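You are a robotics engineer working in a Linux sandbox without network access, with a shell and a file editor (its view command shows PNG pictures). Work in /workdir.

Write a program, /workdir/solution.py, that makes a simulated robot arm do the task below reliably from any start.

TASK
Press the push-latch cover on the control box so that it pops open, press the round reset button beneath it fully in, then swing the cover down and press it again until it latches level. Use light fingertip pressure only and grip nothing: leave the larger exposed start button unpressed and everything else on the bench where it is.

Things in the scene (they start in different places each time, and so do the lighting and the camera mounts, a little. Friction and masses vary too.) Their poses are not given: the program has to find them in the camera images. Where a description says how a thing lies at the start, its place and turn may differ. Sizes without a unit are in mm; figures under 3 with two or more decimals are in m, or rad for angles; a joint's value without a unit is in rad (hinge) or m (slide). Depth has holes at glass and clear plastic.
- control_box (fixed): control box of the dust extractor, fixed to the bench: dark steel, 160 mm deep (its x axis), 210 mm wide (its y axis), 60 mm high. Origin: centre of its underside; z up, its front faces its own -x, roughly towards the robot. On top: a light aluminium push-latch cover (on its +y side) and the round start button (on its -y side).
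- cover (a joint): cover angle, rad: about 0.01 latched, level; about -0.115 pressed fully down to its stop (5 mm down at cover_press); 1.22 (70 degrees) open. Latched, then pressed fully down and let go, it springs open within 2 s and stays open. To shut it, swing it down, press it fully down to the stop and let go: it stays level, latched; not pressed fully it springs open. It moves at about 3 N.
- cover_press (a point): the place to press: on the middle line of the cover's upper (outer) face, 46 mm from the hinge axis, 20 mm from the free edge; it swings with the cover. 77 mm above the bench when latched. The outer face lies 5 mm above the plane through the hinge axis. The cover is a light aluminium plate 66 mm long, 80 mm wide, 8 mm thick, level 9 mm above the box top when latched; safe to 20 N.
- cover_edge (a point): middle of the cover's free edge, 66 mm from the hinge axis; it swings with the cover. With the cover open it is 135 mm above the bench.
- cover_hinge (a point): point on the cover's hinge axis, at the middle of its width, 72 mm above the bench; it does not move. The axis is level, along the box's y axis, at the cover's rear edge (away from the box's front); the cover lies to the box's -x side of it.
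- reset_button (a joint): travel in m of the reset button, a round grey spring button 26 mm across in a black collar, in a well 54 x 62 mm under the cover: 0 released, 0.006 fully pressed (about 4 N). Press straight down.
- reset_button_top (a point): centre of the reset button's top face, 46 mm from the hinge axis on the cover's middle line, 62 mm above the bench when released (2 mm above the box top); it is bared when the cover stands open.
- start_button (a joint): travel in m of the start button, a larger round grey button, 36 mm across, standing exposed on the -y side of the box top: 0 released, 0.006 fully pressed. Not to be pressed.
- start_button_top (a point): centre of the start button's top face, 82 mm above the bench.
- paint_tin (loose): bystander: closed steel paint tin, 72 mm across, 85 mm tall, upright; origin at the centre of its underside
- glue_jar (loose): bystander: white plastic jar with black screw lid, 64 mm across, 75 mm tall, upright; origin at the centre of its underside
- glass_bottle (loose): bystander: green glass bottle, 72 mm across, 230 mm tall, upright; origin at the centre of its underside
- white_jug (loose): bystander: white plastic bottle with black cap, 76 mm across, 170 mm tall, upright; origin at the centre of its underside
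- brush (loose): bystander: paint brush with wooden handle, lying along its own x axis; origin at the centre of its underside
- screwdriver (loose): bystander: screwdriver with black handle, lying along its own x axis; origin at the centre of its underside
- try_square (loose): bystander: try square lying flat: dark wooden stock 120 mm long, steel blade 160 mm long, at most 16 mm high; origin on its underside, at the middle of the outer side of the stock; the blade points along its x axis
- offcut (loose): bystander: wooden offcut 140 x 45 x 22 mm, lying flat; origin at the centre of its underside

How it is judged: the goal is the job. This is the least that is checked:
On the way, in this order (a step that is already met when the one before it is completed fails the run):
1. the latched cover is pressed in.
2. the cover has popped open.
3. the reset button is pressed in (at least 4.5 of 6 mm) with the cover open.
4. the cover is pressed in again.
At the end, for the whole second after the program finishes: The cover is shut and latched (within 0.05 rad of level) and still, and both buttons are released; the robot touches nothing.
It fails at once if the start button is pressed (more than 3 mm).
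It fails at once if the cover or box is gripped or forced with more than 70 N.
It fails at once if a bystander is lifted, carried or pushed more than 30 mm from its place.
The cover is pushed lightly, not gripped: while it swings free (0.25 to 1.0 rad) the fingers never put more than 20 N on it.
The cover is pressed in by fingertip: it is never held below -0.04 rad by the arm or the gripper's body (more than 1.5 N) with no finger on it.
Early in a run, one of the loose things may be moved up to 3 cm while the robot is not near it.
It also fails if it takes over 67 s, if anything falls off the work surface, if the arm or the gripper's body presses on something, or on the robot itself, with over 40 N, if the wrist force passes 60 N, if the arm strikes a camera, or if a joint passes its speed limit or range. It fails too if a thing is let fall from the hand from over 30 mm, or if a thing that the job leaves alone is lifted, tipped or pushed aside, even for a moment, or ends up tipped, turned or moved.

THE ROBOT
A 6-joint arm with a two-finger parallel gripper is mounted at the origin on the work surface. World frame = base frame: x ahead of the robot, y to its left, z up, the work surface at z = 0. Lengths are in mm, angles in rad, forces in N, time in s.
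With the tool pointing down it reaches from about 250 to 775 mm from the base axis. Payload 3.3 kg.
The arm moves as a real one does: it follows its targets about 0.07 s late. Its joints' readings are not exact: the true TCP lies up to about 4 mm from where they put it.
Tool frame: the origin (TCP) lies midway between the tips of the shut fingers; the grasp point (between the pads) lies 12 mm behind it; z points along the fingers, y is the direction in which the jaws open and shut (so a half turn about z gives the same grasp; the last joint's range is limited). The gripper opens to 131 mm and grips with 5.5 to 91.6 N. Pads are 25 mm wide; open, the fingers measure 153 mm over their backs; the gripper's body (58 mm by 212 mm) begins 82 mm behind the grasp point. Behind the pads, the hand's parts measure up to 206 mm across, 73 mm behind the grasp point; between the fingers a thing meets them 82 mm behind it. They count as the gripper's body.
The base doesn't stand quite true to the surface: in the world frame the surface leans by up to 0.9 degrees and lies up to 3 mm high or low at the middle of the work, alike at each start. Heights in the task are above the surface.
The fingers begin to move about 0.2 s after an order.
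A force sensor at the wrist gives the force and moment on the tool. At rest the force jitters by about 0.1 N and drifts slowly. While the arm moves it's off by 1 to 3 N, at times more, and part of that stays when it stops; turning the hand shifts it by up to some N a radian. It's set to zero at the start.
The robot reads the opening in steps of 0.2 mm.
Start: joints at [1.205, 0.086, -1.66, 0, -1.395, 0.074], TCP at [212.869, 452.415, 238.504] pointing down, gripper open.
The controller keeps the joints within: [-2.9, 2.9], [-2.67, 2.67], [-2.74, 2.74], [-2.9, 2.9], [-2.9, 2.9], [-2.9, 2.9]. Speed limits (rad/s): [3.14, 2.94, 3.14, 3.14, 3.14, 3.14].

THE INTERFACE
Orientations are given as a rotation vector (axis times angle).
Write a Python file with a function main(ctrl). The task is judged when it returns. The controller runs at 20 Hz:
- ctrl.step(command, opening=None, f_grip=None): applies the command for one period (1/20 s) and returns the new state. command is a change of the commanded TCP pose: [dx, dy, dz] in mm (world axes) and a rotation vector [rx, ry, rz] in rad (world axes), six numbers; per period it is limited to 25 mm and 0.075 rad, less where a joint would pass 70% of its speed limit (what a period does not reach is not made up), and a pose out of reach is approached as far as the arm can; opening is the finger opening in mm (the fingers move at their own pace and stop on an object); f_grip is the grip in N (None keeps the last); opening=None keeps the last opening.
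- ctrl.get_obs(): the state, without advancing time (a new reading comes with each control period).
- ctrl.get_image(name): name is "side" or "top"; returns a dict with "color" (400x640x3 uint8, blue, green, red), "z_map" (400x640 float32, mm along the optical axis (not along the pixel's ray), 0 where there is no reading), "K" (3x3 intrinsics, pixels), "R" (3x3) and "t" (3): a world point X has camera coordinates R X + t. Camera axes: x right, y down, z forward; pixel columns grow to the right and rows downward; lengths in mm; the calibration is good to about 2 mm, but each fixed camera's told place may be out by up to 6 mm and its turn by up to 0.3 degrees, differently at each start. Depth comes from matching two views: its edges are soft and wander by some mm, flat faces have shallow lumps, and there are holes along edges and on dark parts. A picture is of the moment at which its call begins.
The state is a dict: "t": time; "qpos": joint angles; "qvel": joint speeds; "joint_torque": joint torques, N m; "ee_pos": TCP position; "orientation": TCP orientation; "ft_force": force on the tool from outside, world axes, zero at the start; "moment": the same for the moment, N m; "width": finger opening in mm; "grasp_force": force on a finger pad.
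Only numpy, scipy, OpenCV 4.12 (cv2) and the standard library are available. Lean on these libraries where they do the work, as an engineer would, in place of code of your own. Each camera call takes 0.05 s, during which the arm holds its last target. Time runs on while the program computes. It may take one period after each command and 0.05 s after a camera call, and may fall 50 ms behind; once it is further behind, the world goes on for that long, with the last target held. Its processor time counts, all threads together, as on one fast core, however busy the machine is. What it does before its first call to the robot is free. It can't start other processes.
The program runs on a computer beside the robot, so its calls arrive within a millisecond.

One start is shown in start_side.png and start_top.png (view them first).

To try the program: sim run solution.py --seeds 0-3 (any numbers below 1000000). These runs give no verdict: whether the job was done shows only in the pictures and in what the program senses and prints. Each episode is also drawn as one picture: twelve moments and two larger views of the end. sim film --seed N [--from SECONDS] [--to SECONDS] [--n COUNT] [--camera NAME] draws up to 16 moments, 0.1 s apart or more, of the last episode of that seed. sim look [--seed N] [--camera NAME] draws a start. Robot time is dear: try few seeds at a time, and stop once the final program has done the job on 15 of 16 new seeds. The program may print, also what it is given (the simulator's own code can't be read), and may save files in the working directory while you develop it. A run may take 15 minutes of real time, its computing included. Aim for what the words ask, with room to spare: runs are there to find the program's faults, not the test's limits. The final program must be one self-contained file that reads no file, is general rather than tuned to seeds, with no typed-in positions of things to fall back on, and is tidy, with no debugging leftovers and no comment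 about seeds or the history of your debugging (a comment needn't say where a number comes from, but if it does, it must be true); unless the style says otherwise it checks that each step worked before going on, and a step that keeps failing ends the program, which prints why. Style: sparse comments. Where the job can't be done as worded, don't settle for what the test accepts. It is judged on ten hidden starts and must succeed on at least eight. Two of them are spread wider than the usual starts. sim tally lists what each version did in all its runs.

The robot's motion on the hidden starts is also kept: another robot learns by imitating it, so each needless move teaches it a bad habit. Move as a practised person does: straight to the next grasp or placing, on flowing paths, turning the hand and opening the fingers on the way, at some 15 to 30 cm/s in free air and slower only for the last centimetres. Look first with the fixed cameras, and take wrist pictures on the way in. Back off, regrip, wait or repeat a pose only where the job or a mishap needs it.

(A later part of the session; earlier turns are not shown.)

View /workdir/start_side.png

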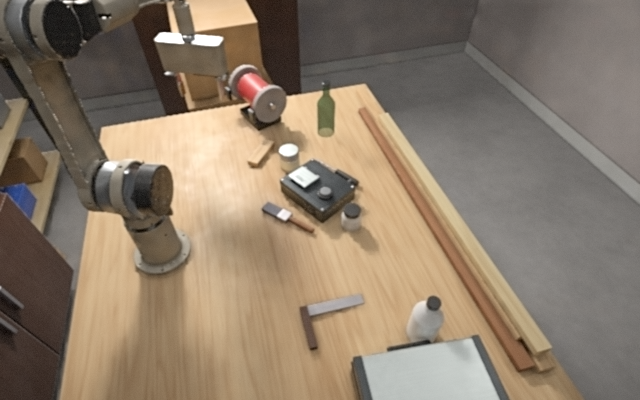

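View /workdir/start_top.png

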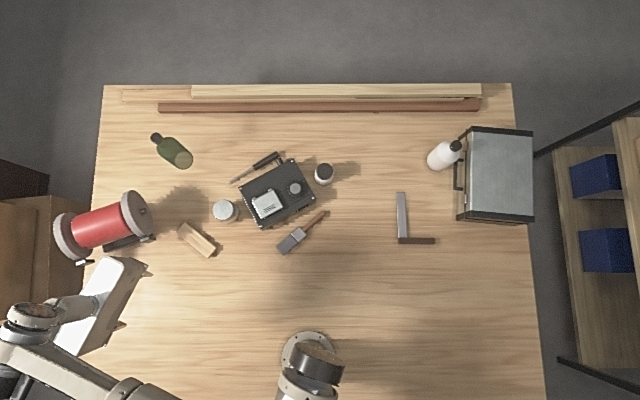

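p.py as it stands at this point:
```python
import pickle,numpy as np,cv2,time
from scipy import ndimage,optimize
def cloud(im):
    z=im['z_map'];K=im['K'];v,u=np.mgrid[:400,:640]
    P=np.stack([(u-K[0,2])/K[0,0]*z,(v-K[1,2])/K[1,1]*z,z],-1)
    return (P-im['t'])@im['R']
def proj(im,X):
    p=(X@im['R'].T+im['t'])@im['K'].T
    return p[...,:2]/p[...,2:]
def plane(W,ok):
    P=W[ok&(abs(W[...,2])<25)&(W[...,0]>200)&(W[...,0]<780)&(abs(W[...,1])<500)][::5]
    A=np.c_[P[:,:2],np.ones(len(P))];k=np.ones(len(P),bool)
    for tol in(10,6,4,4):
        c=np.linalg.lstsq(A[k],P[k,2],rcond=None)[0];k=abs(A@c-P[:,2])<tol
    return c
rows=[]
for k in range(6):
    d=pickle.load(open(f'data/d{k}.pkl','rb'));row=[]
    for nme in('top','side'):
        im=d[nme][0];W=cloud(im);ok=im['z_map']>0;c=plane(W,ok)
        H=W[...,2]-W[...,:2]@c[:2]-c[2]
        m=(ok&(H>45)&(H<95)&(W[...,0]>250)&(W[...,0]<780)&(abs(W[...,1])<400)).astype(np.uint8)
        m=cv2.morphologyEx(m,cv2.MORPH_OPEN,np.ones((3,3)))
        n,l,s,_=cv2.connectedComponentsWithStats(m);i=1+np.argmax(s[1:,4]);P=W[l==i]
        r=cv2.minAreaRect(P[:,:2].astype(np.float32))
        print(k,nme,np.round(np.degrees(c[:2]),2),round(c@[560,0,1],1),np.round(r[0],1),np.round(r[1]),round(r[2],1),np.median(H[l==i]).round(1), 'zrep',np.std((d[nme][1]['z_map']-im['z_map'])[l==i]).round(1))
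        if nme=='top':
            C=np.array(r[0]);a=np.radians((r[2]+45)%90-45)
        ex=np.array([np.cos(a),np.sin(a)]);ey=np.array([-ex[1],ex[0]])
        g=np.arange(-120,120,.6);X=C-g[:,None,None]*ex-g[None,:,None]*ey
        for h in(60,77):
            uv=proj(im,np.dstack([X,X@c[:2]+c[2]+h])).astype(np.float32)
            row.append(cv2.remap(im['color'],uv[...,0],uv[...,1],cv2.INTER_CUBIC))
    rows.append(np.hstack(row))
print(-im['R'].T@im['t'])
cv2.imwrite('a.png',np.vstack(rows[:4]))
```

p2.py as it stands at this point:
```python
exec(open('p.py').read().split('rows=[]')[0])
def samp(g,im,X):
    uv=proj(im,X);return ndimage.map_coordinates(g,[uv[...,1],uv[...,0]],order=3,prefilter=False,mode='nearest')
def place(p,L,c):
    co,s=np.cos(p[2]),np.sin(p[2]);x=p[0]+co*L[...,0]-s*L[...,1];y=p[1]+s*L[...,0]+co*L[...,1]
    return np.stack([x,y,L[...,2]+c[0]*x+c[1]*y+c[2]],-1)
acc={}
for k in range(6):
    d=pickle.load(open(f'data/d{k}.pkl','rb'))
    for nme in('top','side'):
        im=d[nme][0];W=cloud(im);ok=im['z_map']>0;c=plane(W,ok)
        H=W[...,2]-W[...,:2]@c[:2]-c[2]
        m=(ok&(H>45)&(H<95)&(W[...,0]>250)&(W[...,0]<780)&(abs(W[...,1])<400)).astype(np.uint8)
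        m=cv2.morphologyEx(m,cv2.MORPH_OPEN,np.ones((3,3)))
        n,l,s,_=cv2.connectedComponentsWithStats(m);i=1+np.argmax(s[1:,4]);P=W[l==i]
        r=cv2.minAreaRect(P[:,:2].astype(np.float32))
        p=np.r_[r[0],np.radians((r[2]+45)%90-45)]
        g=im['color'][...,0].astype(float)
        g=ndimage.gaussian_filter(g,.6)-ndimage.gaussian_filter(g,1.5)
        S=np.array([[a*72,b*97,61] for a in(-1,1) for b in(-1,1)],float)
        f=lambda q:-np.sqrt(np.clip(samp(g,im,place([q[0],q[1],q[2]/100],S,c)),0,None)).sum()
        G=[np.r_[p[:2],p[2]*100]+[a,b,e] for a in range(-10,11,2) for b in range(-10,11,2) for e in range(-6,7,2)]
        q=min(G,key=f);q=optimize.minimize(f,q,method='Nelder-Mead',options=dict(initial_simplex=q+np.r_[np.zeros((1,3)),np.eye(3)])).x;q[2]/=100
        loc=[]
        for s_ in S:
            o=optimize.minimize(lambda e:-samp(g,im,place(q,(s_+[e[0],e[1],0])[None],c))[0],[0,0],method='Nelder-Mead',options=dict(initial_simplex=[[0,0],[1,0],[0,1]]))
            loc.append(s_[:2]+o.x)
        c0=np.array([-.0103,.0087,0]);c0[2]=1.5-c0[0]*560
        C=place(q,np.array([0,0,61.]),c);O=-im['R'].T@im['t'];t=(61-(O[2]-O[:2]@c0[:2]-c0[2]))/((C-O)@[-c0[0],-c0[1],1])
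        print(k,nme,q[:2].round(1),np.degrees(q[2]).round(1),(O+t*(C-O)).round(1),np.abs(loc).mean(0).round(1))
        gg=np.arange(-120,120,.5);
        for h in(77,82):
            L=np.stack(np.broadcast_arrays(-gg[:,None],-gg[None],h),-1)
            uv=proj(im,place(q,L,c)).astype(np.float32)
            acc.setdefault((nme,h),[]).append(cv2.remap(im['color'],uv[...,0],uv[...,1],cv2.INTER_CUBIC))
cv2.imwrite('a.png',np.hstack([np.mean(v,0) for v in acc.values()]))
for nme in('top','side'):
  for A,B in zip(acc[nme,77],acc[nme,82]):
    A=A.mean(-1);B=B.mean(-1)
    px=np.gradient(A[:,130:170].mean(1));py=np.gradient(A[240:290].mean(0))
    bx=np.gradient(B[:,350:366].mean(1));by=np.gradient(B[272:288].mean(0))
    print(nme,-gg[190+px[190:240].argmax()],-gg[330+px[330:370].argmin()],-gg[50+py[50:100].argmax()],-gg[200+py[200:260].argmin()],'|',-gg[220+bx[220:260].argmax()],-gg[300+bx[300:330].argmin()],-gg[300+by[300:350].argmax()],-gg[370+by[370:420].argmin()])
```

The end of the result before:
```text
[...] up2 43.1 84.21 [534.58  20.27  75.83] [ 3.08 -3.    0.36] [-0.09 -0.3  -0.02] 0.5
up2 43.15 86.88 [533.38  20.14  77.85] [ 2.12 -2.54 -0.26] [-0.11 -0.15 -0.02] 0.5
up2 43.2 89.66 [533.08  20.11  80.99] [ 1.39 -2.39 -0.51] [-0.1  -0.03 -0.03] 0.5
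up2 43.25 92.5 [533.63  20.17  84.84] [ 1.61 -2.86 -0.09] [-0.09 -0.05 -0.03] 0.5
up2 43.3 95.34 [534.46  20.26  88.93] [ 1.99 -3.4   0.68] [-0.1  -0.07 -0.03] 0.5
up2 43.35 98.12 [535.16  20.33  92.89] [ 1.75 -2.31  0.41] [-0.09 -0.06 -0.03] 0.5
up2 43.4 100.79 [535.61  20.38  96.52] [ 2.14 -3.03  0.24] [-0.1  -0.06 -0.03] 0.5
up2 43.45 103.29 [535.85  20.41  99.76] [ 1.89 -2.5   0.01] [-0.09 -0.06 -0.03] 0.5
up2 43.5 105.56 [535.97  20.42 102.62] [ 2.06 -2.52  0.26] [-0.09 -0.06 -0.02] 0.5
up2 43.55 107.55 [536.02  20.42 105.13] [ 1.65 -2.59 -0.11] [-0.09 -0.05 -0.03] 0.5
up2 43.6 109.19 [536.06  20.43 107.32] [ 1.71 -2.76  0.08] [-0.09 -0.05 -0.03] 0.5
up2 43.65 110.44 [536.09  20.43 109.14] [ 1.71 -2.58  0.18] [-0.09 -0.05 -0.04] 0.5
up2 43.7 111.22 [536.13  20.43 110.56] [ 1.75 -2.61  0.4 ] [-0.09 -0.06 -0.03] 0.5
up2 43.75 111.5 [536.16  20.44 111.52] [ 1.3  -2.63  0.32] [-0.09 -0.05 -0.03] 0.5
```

```bash
cd /workdir; cat > v2.py <<'E'
exec(open('p.py').read().split('rows=[]')[0])
log,ims=pickle.load(open('e1r.pkl','rb'))
T=[];D=[]
for k in['hi','lo','pressed','w0','w1','w3','b-46_0','b-41_0']:
    o,im,top=ims[k];u,v=proj(im,np.array([540,20,110.])).astype(int);sl=np.s_[v-40:v+35,u-35:u+35]
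    c=cv2.resize(im['color'][sl],None,fx=6,fy=6,interpolation=cv2.INTER_CUBIC)
    q=(proj(im,o['ee_pos'])-[u-35,v-40]+.5)*6;cv2.circle(c,tuple(q.astype(int)),3,(0,0,255),-1)
    cv2.putText(c,k+' %.2f'%o['t'],(5,20),0,.7,(0,255,255),2);T.append(c)
    W=cloud(im);h=cv2.applyColorMap(np.clip((W[...,2]-40)*2,0,255).astype(np.uint8),cv2.COLORMAP_TURBO);h[im['z_map']==0]=0
    D.append(cv2.resize(h[sl],None,fx=6,fy=6,interpolation=0))
cv2.imwrite('a.png',np.vstack([np.hstack(T[:4]),np.hstack(T[4:]),np.hstack([D[i] for i in(0,2,3,6)])]))
cv2.imwrite('b.png',np.vstack([ims[k][2]['color'][100:300,180:480].repeat(3,0).repeat(3,1) for k in('w3','b-46_0')]))
np.set_printoptions(suppress=True,precision=2,linewidth=150)
for l in log:
  if l[0] in('wait',) or 9.9<l[1]<11:print(l[0],round(l[1],2),l[2],l[3],l[4],l[5],l[7])
E
python3 v2.py | awk 'NR%2==0' | tail -14
```

View /workdir/a.png

```text
wait 9.35 [493.69  44.89 101.5 ] [493.8   44.95 101.93] [ 1.84 -2.84 -0.04] [-0.09 -0.05 -0.03] [ 0.17  0.19 -1.85 -0.   -1.1   0.7 ]
wait 9.45 [493.69  44.89 101.5 ] [493.8   44.94 101.93] [ 1.77 -2.74 -0.11] [-0.09 -0.05 -0.03] [ 0.17  0.19 -1.85 -0.   -1.1   0.7 ]
wait 9.65 [493.69  44.89 101.5 ] [493.8   44.95 101.93] [ 1.64 -2.95  0.16] [-0.09 -0.05 -0.03] [ 0.17  0.19 -1.85 -0.   -1.1   0.7 ]
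wait 9.75 [493.69  44.89 101.5 ] [493.8   44.95 101.93] [ 1.51 -2.93  0.03] [-0.09 -0.05 -0.03] [ 0.17  0.19 -1.85 -0.   -1.1   0.7 ]
mv 10.0 [497.26  42.78  98.92] [494.57  44.2  101.33] [ 1.39 -2.31  0.18] [-0.07 -0.02 -0.03] [ 0.16  0.19 -1.85 -0.   -1.1   0.7 ]
mv 10.1 [502.68  39.59  95.01] [497.48  41.72  98.73] [ 1.19 -2.65  0.48] [-0.07  0.   -0.02] [ 0.16  0.2  -1.84 -0.   -1.1   0.69]
mv 10.2 [509.46  35.6   90.11] [504.28  38.2   94.04] [ 1.38 -2.34 -0.15] [-0.09 -0.05 -0.03] [ 0.15  0.22 -1.83 -0.   -1.09  0.68]
mv 10.3 [516.69  31.34  84.89] [511.65  33.97  88.45] [ 1.75 -3.05  0.34] [-0.1  -0.05 -0.03] [ 0.14  0.25 -1.82 -0.   -1.08  0.67]
mv 10.4 [523.47  27.35  79.99] [518.96  29.78  82.93] [ 1.53 -2.49  0.09] [-0.1  -0.07 -0.02] [ 0.13  0.27 -1.8  -0.   -1.07  0.66]
mv 10.5 [528.88  24.16  76.08] [525.47  25.98  78.2 ] [ 2.07 -2.99  0.3 ] [-0.1  -0.08 -0.03] [ 0.12  0.29 -1.79 -0.   -1.07  0.65]
mv 10.6 [532.02  22.31  73.81] [530.25  23.22  74.79] [ 2.51 -3.06  0.08] [-0.12 -0.09 -0.03] [ 0.11  0.3  -1.78 -0.   -1.06  0.65]
mv 10.7 [532.71  21.9   73.2 ] [532.41  22.    73.28] [ 2.34 -2.92 -0.1 ] [-0.11 -0.08 -0.03] [ 0.11  0.31 -1.77 -0.   -1.06  0.64]
mv 10.8 [534.18  21.04  71.5 ] [533.14  21.76  73.08] [ 1.22 -2.78  0.18] [-0.08 -0.04 -0.03] [ 0.11  0.31 -1.77 -0.   -1.06  0.64]
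mv 10.9 [535.65  20.17  69.8 ] [534.91  21.08  71.93] [ 2.   -2.72  0.25] [-0.09 -0.06 -0.02] [ 0.11  0.32 -1.77 -0.   -1.06  0.64]
```

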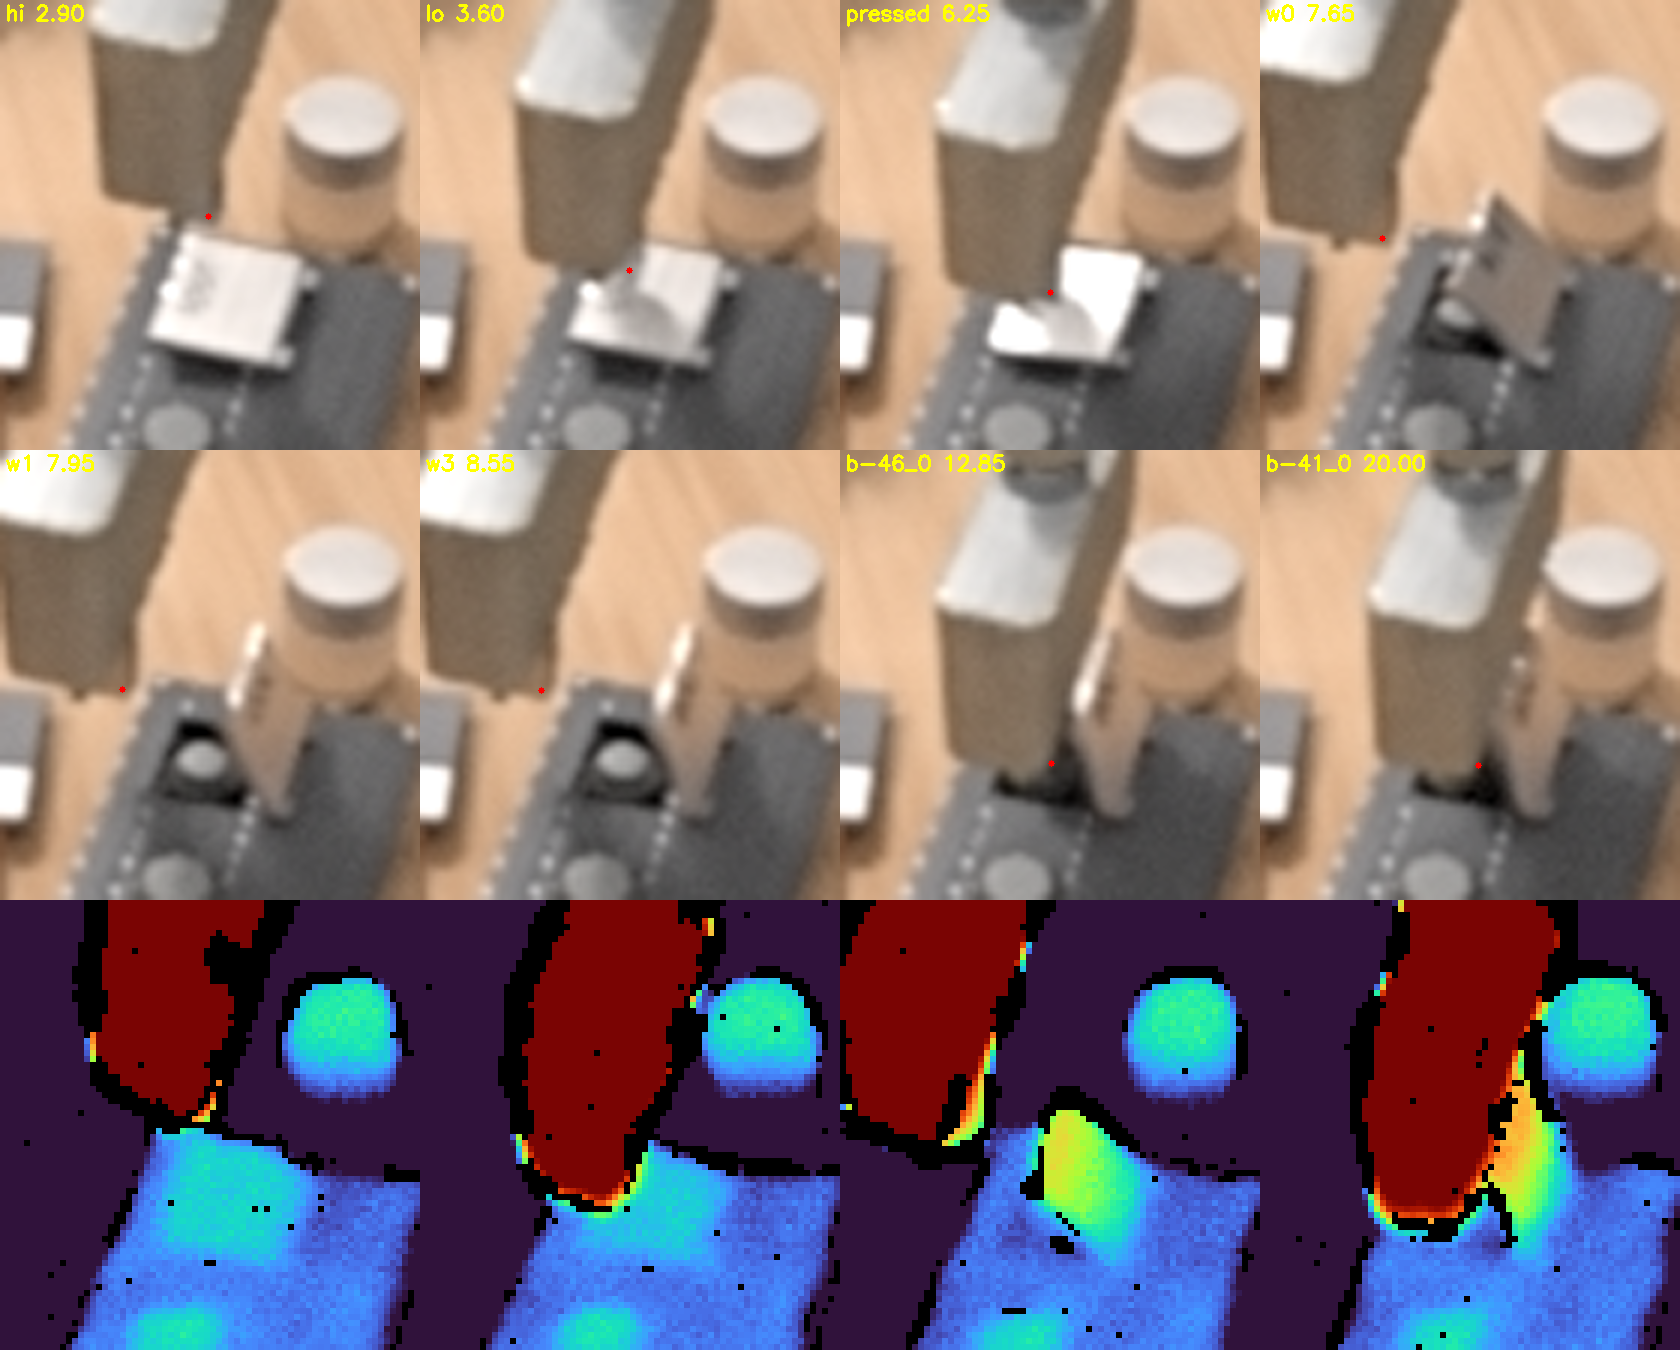

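```bash
cd /workdir; rm e1.pkl; for s in $(seq 10 29); do sim look --seed $s --camera top; done | tail -2; ls pics | head -30; python3 -c "
exec(open('p.py').read().split('rows=[]')[0])
import glob
for k in range(6):
  im=pickle.load(open(f'data/d{k}.pkl','rb'))['top'][0];W=cloud(im);m=(im['z_map']>0)&(W[...,0]>370)&(W[...,0]<600)&(W[...,1]>400)&(W[...,1]<800)&(W[...,2]>110)
  print(np.percentile(W[m],[.5,99.5],axis=0).round())
f=sorted(g for g in glob.glob('pics/*') if 'film' not in g);I=[cv2.imread(g) for g in f];print(I[0].shape)
I=[cv2.resize(i,(640,400))[70:290,60:520] for i in I]
cv2.imwrite('a.png',np.vstack([np.hstack(I[i:i+4]) for i in range(0,20,4)]))
"
```

View /workdir/a.png

```text
picture: /workdir/pics/look_20.png
picture: /workdir/pics/look_21.png
film_7_0.png
look_10.png
look_11.png
look_12.png
look_13.png
look_14.png
look_15.png
look_16.png
look_17.png
look_18.png
look_19.png
look_2.png
look_20.png
look_21.png
look_3.png
look_4.png
look_5.png
look_6.png
look_7.png
look_8.png
look_9.png
[[371. 489. 113.]
 [522. 745. 211.]]
[[371. 483. 114.]
 [516. 734. 209.]]
[[371. 492. 111.]
 [526. 746. 209.]]
[[371. 500. 112.]
 [515. 755. 205.]]
[[371. 461. 112.]
 [595. 734. 236.]]
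[[371. 497. 112.]
 [516. 743. 196.]]
(400, 640, 3)
```

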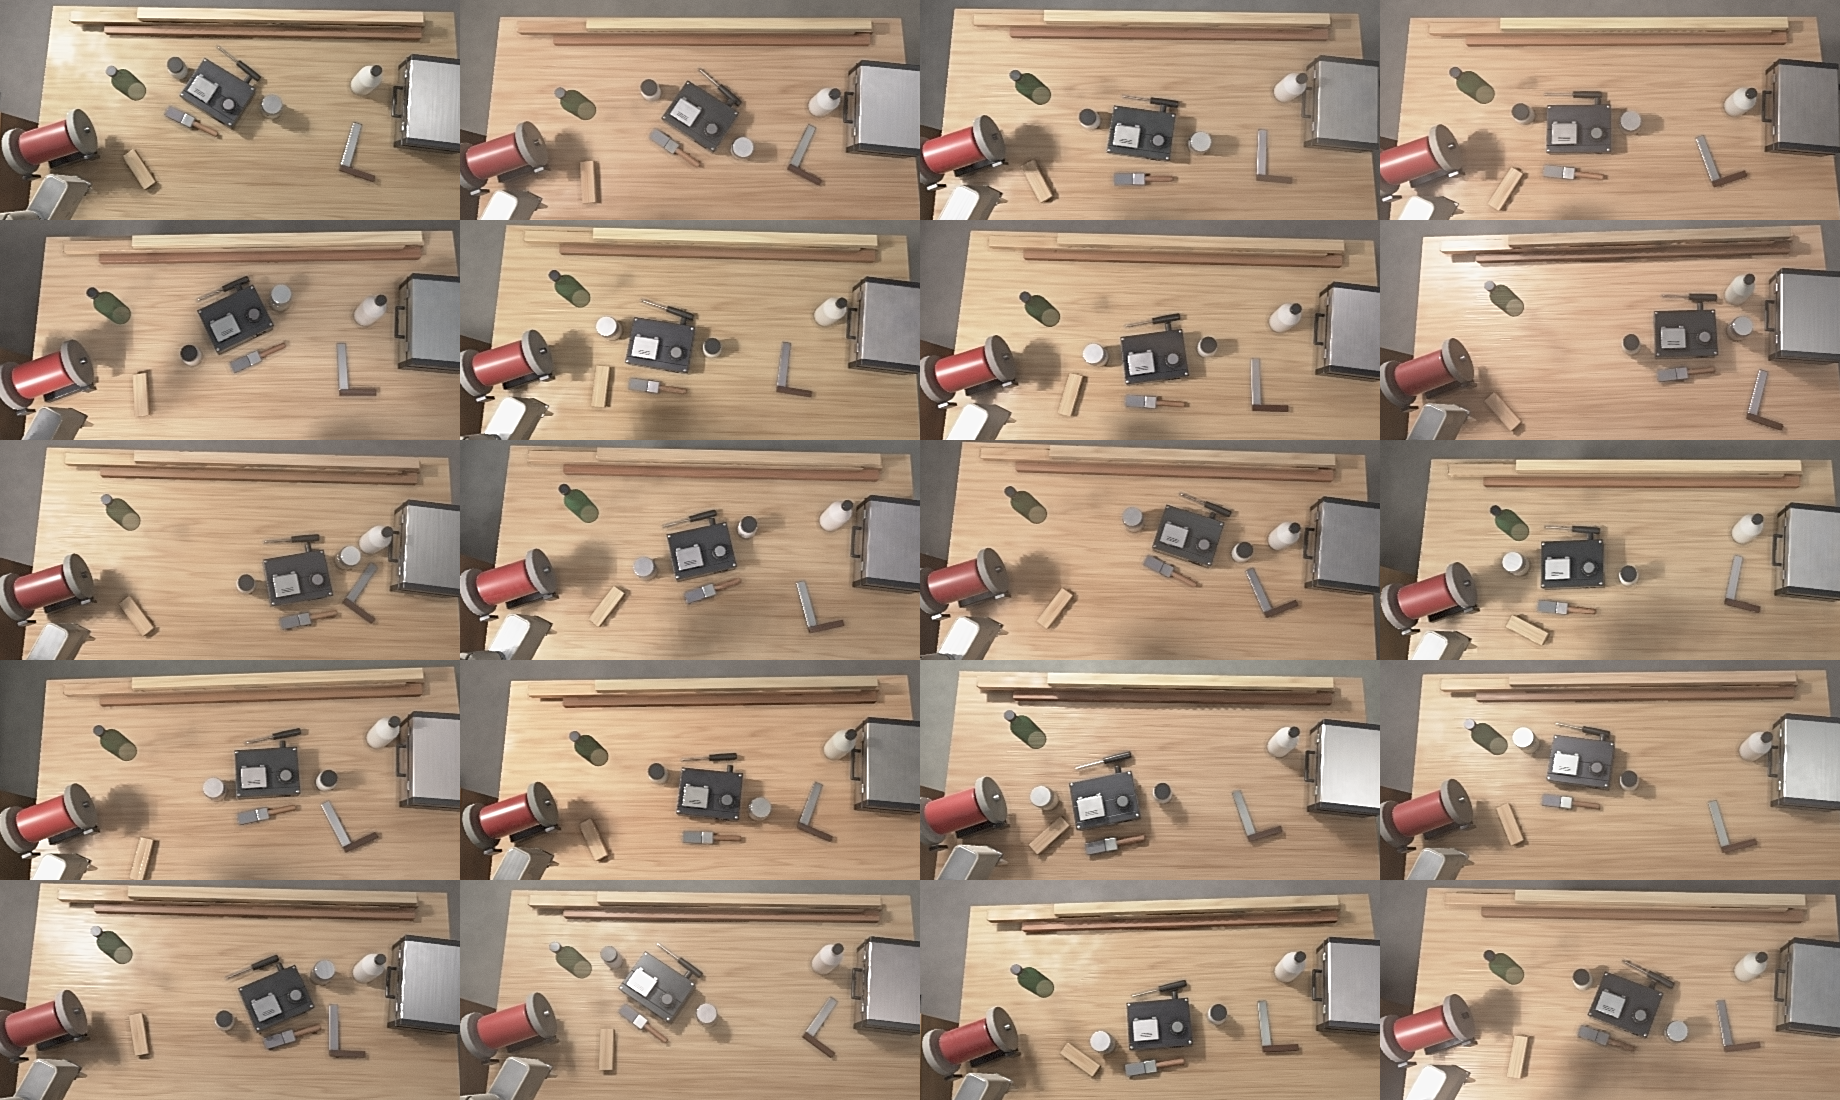

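```bash
cd /workdir; cat > solution.py <<'E'
"""Pop the push-latch cover, press the reset button and latch the cover again.

The hand is shut and leans back a little, so one edge of the fingertips does all the
pressing and the fingers stay clear of the open cover. Lengths in mm, forces in N.
"""
import cv2
import numpy as np
from scipy import ndimage, optimize
from scipy.interpolate import BSpline
from scipy.spatial.transform import Rotation

DT = 0.05

# Box frame: origin on the bench below the middle of the hinge, axes as the box's own.
BOX_CENTRE = np.array([-13.0, -45.0])
BOX_HALF = np.array([80.0, 105.0])
BOX_TOP = 60.0
START_BUTTON = np.array([-33.0, -105.0, 82.0])
START_RADIUS = 18.0
SCREWS = np.array([[*(BOX_CENTRE + (x, y)), 61.0] for x in (-71, 71) for y in (-96, 96)])
HINGE_Z, FACE_OFFSET = 72.0, 5.0
COVER_TOP = HINGE_Z + FACE_OFFSET
COVER_LENGTH, COVER_HALF_WIDTH = 66.0, 40.0
PRESS_RADIUS = 46.0
OPEN_ANGLE, STOP_ANGLE = 1.22, -0.115
RESET_TOP, RESET_STOP = 62.0, 56.0
RESET_AIM_X = -51.0  # with the edge here the rest of the fingertip lies over the button
OVER_COVER_Z = 150.0

LEAN = np.radians(10)
TIP_EDGE = np.array([-12.0, 0.0, 0.0])  # the pressing edge, in the tool frame
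ACCEL = 600.0
SEEK_SPEED, PRESS_SPEED = 16.0, 7.0
TOUCH_FORCE, STOP_FORCE, BUMP_FORCE = 1.3, 6.0, 15.0
TRIES = 3


class Failure(Exception):
    pass


def cover_face(angle, radius=PRESS_RADIUS, y=0.0):
    """Points on the cover's outer face, in the box frame."""
    c, s = np.cos(angle), np.sin(angle)
    x, z = FACE_OFFSET * s - radius * c, HINGE_Z + FACE_OFFSET * c + radius * s
    return np.stack(np.broadcast_arrays(x, y, z), -1)


class Frame:
    def __init__(self, origin, yaw):
        self.origin, self.yaw = np.array(origin, float), yaw
        self.rot = Rotation.from_euler("z", yaw)

    def world(self, points):
        return np.asarray(points, float) @ self.rot.as_matrix().T + self.origin

    def local(self, points):
        return (points - self.origin) @ self.rot.as_matrix()


# ---------------------------------------------------------------- seeing

def project(image, points):
    """Pixel rows, pixel columns and depths of world points."""
    p = (points @ image["R"].T + image["t"]) @ image["K"].T
    return p[..., 1] / p[..., 2], p[..., 0] / p[..., 2], p[..., 2]


def bench_points(image):
    """The measured world points within the arm's working area."""
    rows, cols = np.nonzero(image["z_map"])
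    rays = np.c_[cols, rows, np.ones(len(rows))] @ np.linalg.inv(image["K"]).T
    p = (rays * image["z_map"][rows, cols, None] - image["t"]) @ image["R"]
    return p[(p[:, 0] > 200) & (p[:, 0] < 880) & (abs(p[:, 1]) < 520) & (p[:, 2] > -30)]


def bench_plane(points):
    """Coefficients of z = a x + b y + c for the bench top."""
    p = points[points[:, 2] < 25][::5]
    design = np.c_[p[:, :2], np.ones(len(p))]
    inliers = np.ones(len(p), bool)
    for tolerance in (10, 6, 4, 4):
        plane = np.linalg.lstsq(design[inliers], p[inliers, 2], rcond=None)[0]
        inliers = abs(design @ plane - p[:, 2]) < tolerance
    return plane


def match_box_shape(points, plane):
    """Rough x, y and yaw of the box frame, by matching its relief to a height map."""
    cell, half = 5.0, 34
    corner = points[:, :2].min(0)
    index = tuple(((points[:, :2] - corner) / cell + 0.5).astype(int).T)
    heights = np.full((index[0].max() + 1, index[1].max() + 1), np.nan, np.float32)
    heights[index] = points[:, 2] - points[:, :2] @ plane[:2] - plane[2]
    nearest = ndimage.distance_transform_edt(np.isnan(heights), return_distances=False,
                                             return_indices=True)
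    heights = np.clip(heights[tuple(nearest)], 0, 100)

    grid = np.moveaxis(np.mgrid[-half:half + 1, -half:half + 1] * cell, 0, -1)
    best = (np.inf, None)
    for yaw in np.radians(np.arange(-80, 81, 4)):
        turn = Rotation.from_euler("z", yaw).as_matrix()[:2, :2]
        p = grid @ turn + BOX_CENTRE
        outside = (abs(p - BOX_CENTRE) - BOX_HALF).max(-1)
        relief = np.where(outside < 0, BOX_TOP, 0).astype(np.float32)
        relief[(abs(p - (-COVER_LENGTH / 2, 0)) < (COVER_LENGTH / 2, COVER_HALF_WIDTH)).all(-1)] = COVER_TOP
        relief[np.linalg.norm(p - START_BUTTON[:2], axis=-1) < START_RADIUS] = START_BUTTON[2]
        mask = (outside < 25).astype(np.float32)
        cost, _, (col, row), _ = cv2.minMaxLoc(cv2.matchTemplate(heights, relief, cv2.TM_SQDIFF, mask=mask))
        if cost / mask.sum() < best[0]:
            centre = corner + cell * (np.array([row, col]) + half)
            best = (cost / mask.sum(), np.r_[centre - turn @ BOX_CENTRE, yaw])
    if best[0] > 22.0 ** 2:
        raise Failure("nothing on the bench has the shape of the control box")
    return best[1]


def contrast_pairs():
    """Light and dark points that face each other across the outlines on the box top."""
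    def ring(count):
        a = np.linspace(0, 2 * np.pi, count, endpoint=False)
        return np.c_[np.cos(a), np.sin(a), np.zeros(count)]

    def outline(grow):
        along, across = np.linspace(10, COVER_LENGTH - 6, 8), np.linspace(-32, 32, 8)
        side = COVER_HALF_WIDTH + grow
        return np.vstack([cover_face(0, along, side), cover_face(0, along, -side),
                          cover_face(0, COVER_LENGTH + grow, across), cover_face(0, -grow, across / 2)])

    screws = np.repeat(SCREWS, 6, 0)
    light = [outline(-2.5), START_BUTTON + (START_RADIUS - 2.5) * ring(24), screws]
    dark = [outline(2.5), START_BUTTON + (START_RADIUS + 2.5) * ring(24),
            screws + 5.5 * np.tile(ring(6), (4, 1))]
    return np.array([np.vstack(light), np.vstack(dark)])


def fit_box(image, plane, guess, reach, turn):
    """Refine x, y and yaw on the colour picture. Returns the frame and the fit's contrast."""
    grey = np.log(cv2.cvtColor(image["color"], cv2.COLOR_BGR2GRAY) + 20.0)
    pairs = contrast_pairs()

    def contrast(poses):
        x0, y0, degrees = np.atleast_2d(poses).T[..., None, None]
        c, s = np.cos(np.radians(degrees)), np.sin(np.radians(degrees))
        x = x0 + c * pairs[..., 0] - s * pairs[..., 1]
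        y = y0 + s * pairs[..., 0] + c * pairs[..., 1]
        z = pairs[..., 2] + plane[0] * x + plane[1] * y + plane[2]
        level = ndimage.map_coordinates(grey, project(image, np.stack([x, y, z], -1))[:2],
                                        order=1, mode="nearest")
        return np.tanh(2 * (level[:, 0] - level[:, 1])).mean(-1)

    offsets = np.mgrid[-reach:reach + 1:2, -reach:reach + 1:2, -turn:turn + 1:2].reshape(3, -1).T
    poses = offsets + (guess[0], guess[1], np.degrees(guess[2]))
    start = poses[contrast(poses).argmax()]
    fit = optimize.minimize(lambda pose: -contrast(pose)[0], start, method="Nelder-Mead",
                            options={"initial_simplex": start + np.eye(4, 3), "xatol": 0.05})
    x, y, degrees = fit.x
    return Frame((x, y, plane @ (x, y, 1)), np.radians(degrees)), -fit.fun


def fuse(sightings):
    """Weighted mean of (image, frame) sightings: a camera is surer across its ray than along it."""
    weight, total = np.diag([0, 0, 3.5 ** -2]), np.zeros(3)  # the bench lies near z = 0
    for image, frame in sightings:
        ray = frame.origin + image["R"].T @ image["t"]
        along = np.outer(ray, ray) / (ray @ ray)
        w = along / 6.5 ** 2 + (np.eye(3) - along) / 4.5 ** 2
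        weight, total = weight + w, total + w @ frame.origin
    return Frame(np.linalg.solve(weight, total), np.mean([frame.yaw for _, frame in sightings]))


def locate_box(ctrl):
    """The box frame in the world, and the same frame as the side camera alone sees it."""
    for _ in range(TRIES):
        top, side = ctrl.get_image("top"), ctrl.get_image("side")
        points = bench_points(top)
        plane = bench_plane(points)
        from_top, top_fit = fit_box(top, plane, match_box_shape(points, plane), 10, 6)
        from_side, side_fit = fit_box(side, bench_plane(bench_points(side)),
                                      (*from_top.origin[:2], from_top.yaw), 24, 0)
        sightings = [(image, frame) for image, frame, fit in
                     ((top, from_top, top_fit), (side, from_side, side_fit)) if fit > 0.25]
        if sightings:
            return fuse(sightings), from_side
    raise Failure("the cover and start button cannot be made out on the box")


def cover_angle(ctrl, seen_box):
    """The cover's angle in the side camera's depth, or None if it is hidden or edge-on."""
    image = ctrl.get_image("side")
    angles = np.arange(0, OPEN_ANGLE, 0.1)
    radius, y = np.mgrid[32:61:4, -32:33:4].reshape(2, -1)
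    rows, cols, expected = project(image, seen_box.world(cover_face(angles[:, None], radius, y)))
    depth = ndimage.map_coordinates(image["z_map"], (rows, cols), order=0)
    on_face = (abs(depth - expected) < 8).mean(1)
    seen_through = (depth - expected > 12).mean(1)
    support = on_face - seen_through
    return angles[support.argmax()] if support.max() > 0.25 else None


# ---------------------------------------------------------------- moving

class Finger:
    """Moves the pressing edge of the shut fingertips about the box frame."""

    def __init__(self, ctrl, box):
        self.ctrl, self.box = ctrl, box
        self.obs = ctrl.get_obs()
        self.tcp = np.array(self.obs["ee_pos"])
        self.rot = Rotation.from_rotvec(self.obs["orientation"])
        self.working_rot = box.rot * Rotation.from_euler("xy", (np.pi, -LEAN))
        self.speed = 0.0
        self.forces = [self.obs["ft_force"]]

    def target(self):
        return self.box.local(self.tcp + self.rot.apply(TIP_EDGE))

    def position(self):
        rot = Rotation.from_rotvec(self.obs["orientation"])
        return self.box.local(self.obs["ee_pos"] + rot.apply(TIP_EDGE))

    def recent_force(self, count):
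        return np.median(self.forces[-count:], axis=0)

    def step(self, point, rot=None):
        rot = self.rot if rot is None else rot
        tcp = self.box.world(point) - rot.apply(TIP_EDGE)
        command = np.r_[tcp - self.tcp, (rot * self.rot.inv()).as_rotvec()]
        self.obs = self.ctrl.step(command, opening=0.0, f_grip=10.0)
        self.tcp, self.rot = tcp, rot
        self.forces.append(self.obs["ft_force"])

    def hold(self, periods):
        self.speed = 0.0
        for _ in range(periods):
            self.step(self.target())

    def sweep(self, corners, speed, end_speed=0.0):
        """Follow a smooth curve inside the given corners, turning to the working pose on the way."""
        corners = np.vstack([self.target(), corners])
        degree = min(2, len(corners) - 1)
        knots = np.pad(np.linspace(0, 1, len(corners) - degree + 1), degree, "edge")
        path = BSpline(knots, corners, degree)(np.linspace(0, 1, 200))
        chords = np.diff(path, axis=0)
        lengths = np.maximum(np.linalg.norm(chords, axis=1), 1e-6)
        along = np.r_[0, np.cumsum(lengths)]
        bend = np.linalg.norm(np.gradient(chords / lengths[:, None], axis=0), axis=1) / lengths
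        limit = np.r_[self.speed ** 2, np.minimum(speed ** 2, ACCEL / (bend[1:] + 1e-9)), end_speed ** 2]
        ramp = 2 * ACCEL * along
        rising = np.minimum.accumulate(limit - ramp) + ramp
        falling = np.minimum.accumulate((limit + ramp)[::-1])[::-1] - ramp
        pace = np.sqrt(np.maximum(np.minimum(rising, falling), 0))
        times = np.r_[0, np.cumsum(2 * lengths / (pace[1:] + pace[:-1]))]

        first_rot, turn = self.rot, (self.working_rot * self.rot.inv()).as_rotvec()
        for t in np.linspace(0, times[-1], int(np.ceil(times[-1] / DT)) + 1)[1:]:
            share = min(t / (0.85 * times[-1]), 1.0)
            rot = Rotation.from_rotvec(turn * share ** 2 * (3 - 2 * share)) * first_rot
            self.step([np.interp(t, times, axis) for axis in path.T], rot)
            if np.linalg.norm(self.obs["ft_force"]) > BUMP_FORCE and t > 0.3:
                raise Failure("the hand met something in its way")
        self.speed = end_speed

    def press(self, unloaded, slow_below, lowest):
        """Press straight down to a firm stop.

        Returns the height of the stop and the spring force just above it."""
        point, trace, touched = self.target(), [], False
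        while point[2] > lowest:
            point[2] -= DT * (PRESS_SPEED if touched or point[2] < slow_below else SEEK_SPEED)
            self.step(point)
            force = self.obs["ft_force"][2] - unloaded
            trace.append((self.position()[2], force))
            touched = touched or force > TOUCH_FORCE
            if force > STOP_FORCE:
                self.hold(2)
                if self.obs["ft_force"][2] - unloaded > STOP_FORCE:
                    stop = self.position()[2]
                    spring = [f for z, f in trace if 0.8 < z - stop < 3.0]
                    return stop, np.median(spring) if spring else 0.0
        self.speed = 0.0
        return None, 0.0

    def back_away(self):
        point = self.position()
        self.speed = 0.0
        self.step(point)
        for _ in range(15):
            point[2] += 3.0
            self.step(point)


# ---------------------------------------------------------------- the job

def is_level(angle):
    return angle is not None and angle < 0.15


def wait_for_swing(finger, seen_box):
    """True once the cover is no longer seen on its way up."""
    for _ in range(15):
        angle = cover_angle(finger.ctrl, seen_box)
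        if angle is None or angle > 0.95:
            return True
        finger.hold(2)
    if not is_level(angle):
        raise Failure("the cover sticks part of the way open")
    return False


def pop_cover(finger, seen_box):
    """Press the cover and draw back out of its swing. Returns the unloaded force reading."""
    x = -PRESS_RADIUS
    approach = [(x, 0, 175), (x, 0, COVER_TOP + 10)]
    for _ in range(TRIES):
        finger.sweep(approach, 280, SEEK_SPEED)
        unloaded = finger.recent_force(5)[2]
        stop, spring = finger.press(unloaded, COVER_TOP - 4, BOX_TOP)
        if stop is None or spring < TOUCH_FORCE:
            raise Failure("no springy cover was felt where the cameras saw it")
        # The stop's height is known, so it corrects the cameras' height of the box.
        finger.box.origin[2] += stop - cover_face(STOP_ANGLE)[2]
        finger.sweep([(x, 0, 95), (-94, 0, 108)], 150)
        finger.hold(3)
        if wait_for_swing(finger, seen_box):
            return unloaded
        approach = [(x, 0, 108), (x, 0, COVER_TOP + 5)]
    raise Failure("the cover does not pop open")


def press_reset(finger, unloaded):
    x, y = RESET_AIM_X, 0.0
    approach = [(x - 3, y, 88)]
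    sideways = [12.0, -12.0, 0.0]
    for _ in range(TRIES):
        finger.sweep(approach + [(x, y, RESET_TOP + 3)], 130, SEEK_SPEED)
        stop, spring = finger.press(unloaded, RESET_TOP, RESET_STOP - 5)
        on_rim = stop is not None and stop > RESET_STOP + 1.5
        if spring > 1.7 and not on_rim:
            return
        approach = [(x, y, RESET_TOP + 12)]
        if on_rim:
            x += 8.0
        else:
            y = sideways.pop(0)
        approach.append((x, y, RESET_TOP + 12))
    raise Failure("the reset button was not felt to go fully in")


def latch_cover(finger, seen_box, unloaded):
    x = -PRESS_RADIUS
    behind = [(2, 0, OVER_COVER_Z + 2), (2, 0, 124), cover_face(OPEN_ANGLE + 0.1)]
    swing = cover_face(np.linspace(OPEN_ANGLE - 0.1, 0.05, 8))
    stop_z = cover_face(STOP_ANGLE)[2]
    here = finger.target()
    approach = [here + (0, 0, 18), (here[0] - 16, 0, OVER_COVER_Z + 6)]
    for _ in range(TRIES):
        finger.sweep(approach + behind, 200, 70)
        finger.sweep(swing, 70, SEEK_SPEED)
        stop, _ = finger.press(unloaded, stop_z + 3, stop_z - 4)
        finger.sweep([(x, 0, OVER_COVER_Z)], 180)
        finger.hold(2)
        angle = cover_angle(finger.ctrl, seen_box)
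        if is_level(angle):
            if stop is None:
                raise Failure("the cover is level but its stop was not felt")
            return
        approach = []
    raise Failure("the cover does not stay latched")


def main(ctrl):
    finger = None
    try:
        box, seen_box = locate_box(ctrl)
        finger = Finger(ctrl, box)
        unloaded = pop_cover(finger, seen_box)
        press_reset(finger, unloaded)
        latch_cover(finger, seen_box, unloaded)
        print("Done: reset button pressed, cover latched.")
    except Failure as failure:
        print("Stopped:", failure)
        if finger is not None:
            finger.back_away()
E
cat > off.py <<'E'
import pickle,time,numpy as np,solution as S
class C:
    def __init__(s,d):s.d=d
    def get_image(s,n):return s.d[n]
of=S.fit_box
def fb(*a):
    f,c=of(*a);print('  ',np.round(a[2][:2],1),np.degrees(a[2][2]).round(1),f.world([*S.BOX_CENTRE,0]).round(1),np.degrees(f.yaw).round(1),round(c,2));return f,c
S.fit_box=fb
for k in range(6):
    d=pickle.load(open(f'data/d{k}.pkl','rb'));c=C({n:d[n][0] for n in('top','side')})
    t=time.process_time();b,s=S.locate_box(c);print(k,b.world([*S.BOX_CENTRE,0]).round(1),round(time.process_time()-t,2),S.cover_angle(c,s))
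    if k==0:s0=s
log,ims=pickle.load(open('e1r.pkl','rb'))
for k,v in ims.items():print(k,S.cover_angle(C({'side':v[1]}),s0))
E
OMP_NUM_THREADS=1 OPENBLAS_NUM_THREADS=1 python3 off.py
```

```text
   [584.9  -3.7] -32.0 [544.3 -35.3   7.1] -30.6 0.9
   [578.4  -3.2] -30.6 [538.7 -35.3  -1.8] -30.2 0.48
0 [541.7 -35.5   0.9] 0.18 0.0
   [558.6  21.4] 24.0 [564.8 -26.2  11. ] 24.0 0.89
   [558.4  20.2] 24.0 [568.2 -23.8  -2.7] 23.9 0.51
1 [566.7 -25.6   1.4] 0.18 0.0
   [609.9  69.7] -16.0 [580.6  26.5   7.9] -12.9 0.91
   [603.4  67.5] -12.9 [579.8  30.1   4.1] -12.8 0.42
2 [580.6  28.5   2.5] 0.17 0.0
   [623.4 246.7] 12.0 [614.3 196.5   1.5] 14.3 0.79
   [615.8 243.4] 14.3 [619.1 180.2   1.5] 14.1 0.46
3 [617.2 189.8   0. ] 0.17 0.0
   [556.1   9. ] -4.0 [537.4 -35.7   7.8] -2.8 0.89
   [552.6   8.6] -2.8 [539.1 -36.4   4.7] -2.5 0.45
4 [538.7 -35.7   2.4] 0.18 0.0
   [623.9 -48.9] -40.0 [582.2 -73.3  -7.2] -42.1 0.85
   [622.1 -48.7] -42.1 [ 5.808e+02 -7.340e+01  2.000e-01] -42.0 0.42
5 [581.2 -73.1  -1.2] 0.19 0.0
start 0.0
hi 0.0
lo 0.1
pressed 0.0
w0 0.8
w1 1.1
w2 1.2000000000000002
w3 1.2000000000000002
w4 1.2000000000000002
w5 1.2000000000000002
w6 1.2000000000000002
w7 1.2000000000000002
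b-46_0 1.2000000000000002
b-52_0 1.2000000000000002
b-58_0 1.2000000000000002
b-41_0 1.2000000000000002
b-46_6 1.2000000000000002
b-46_12 1.2000000000000002
```

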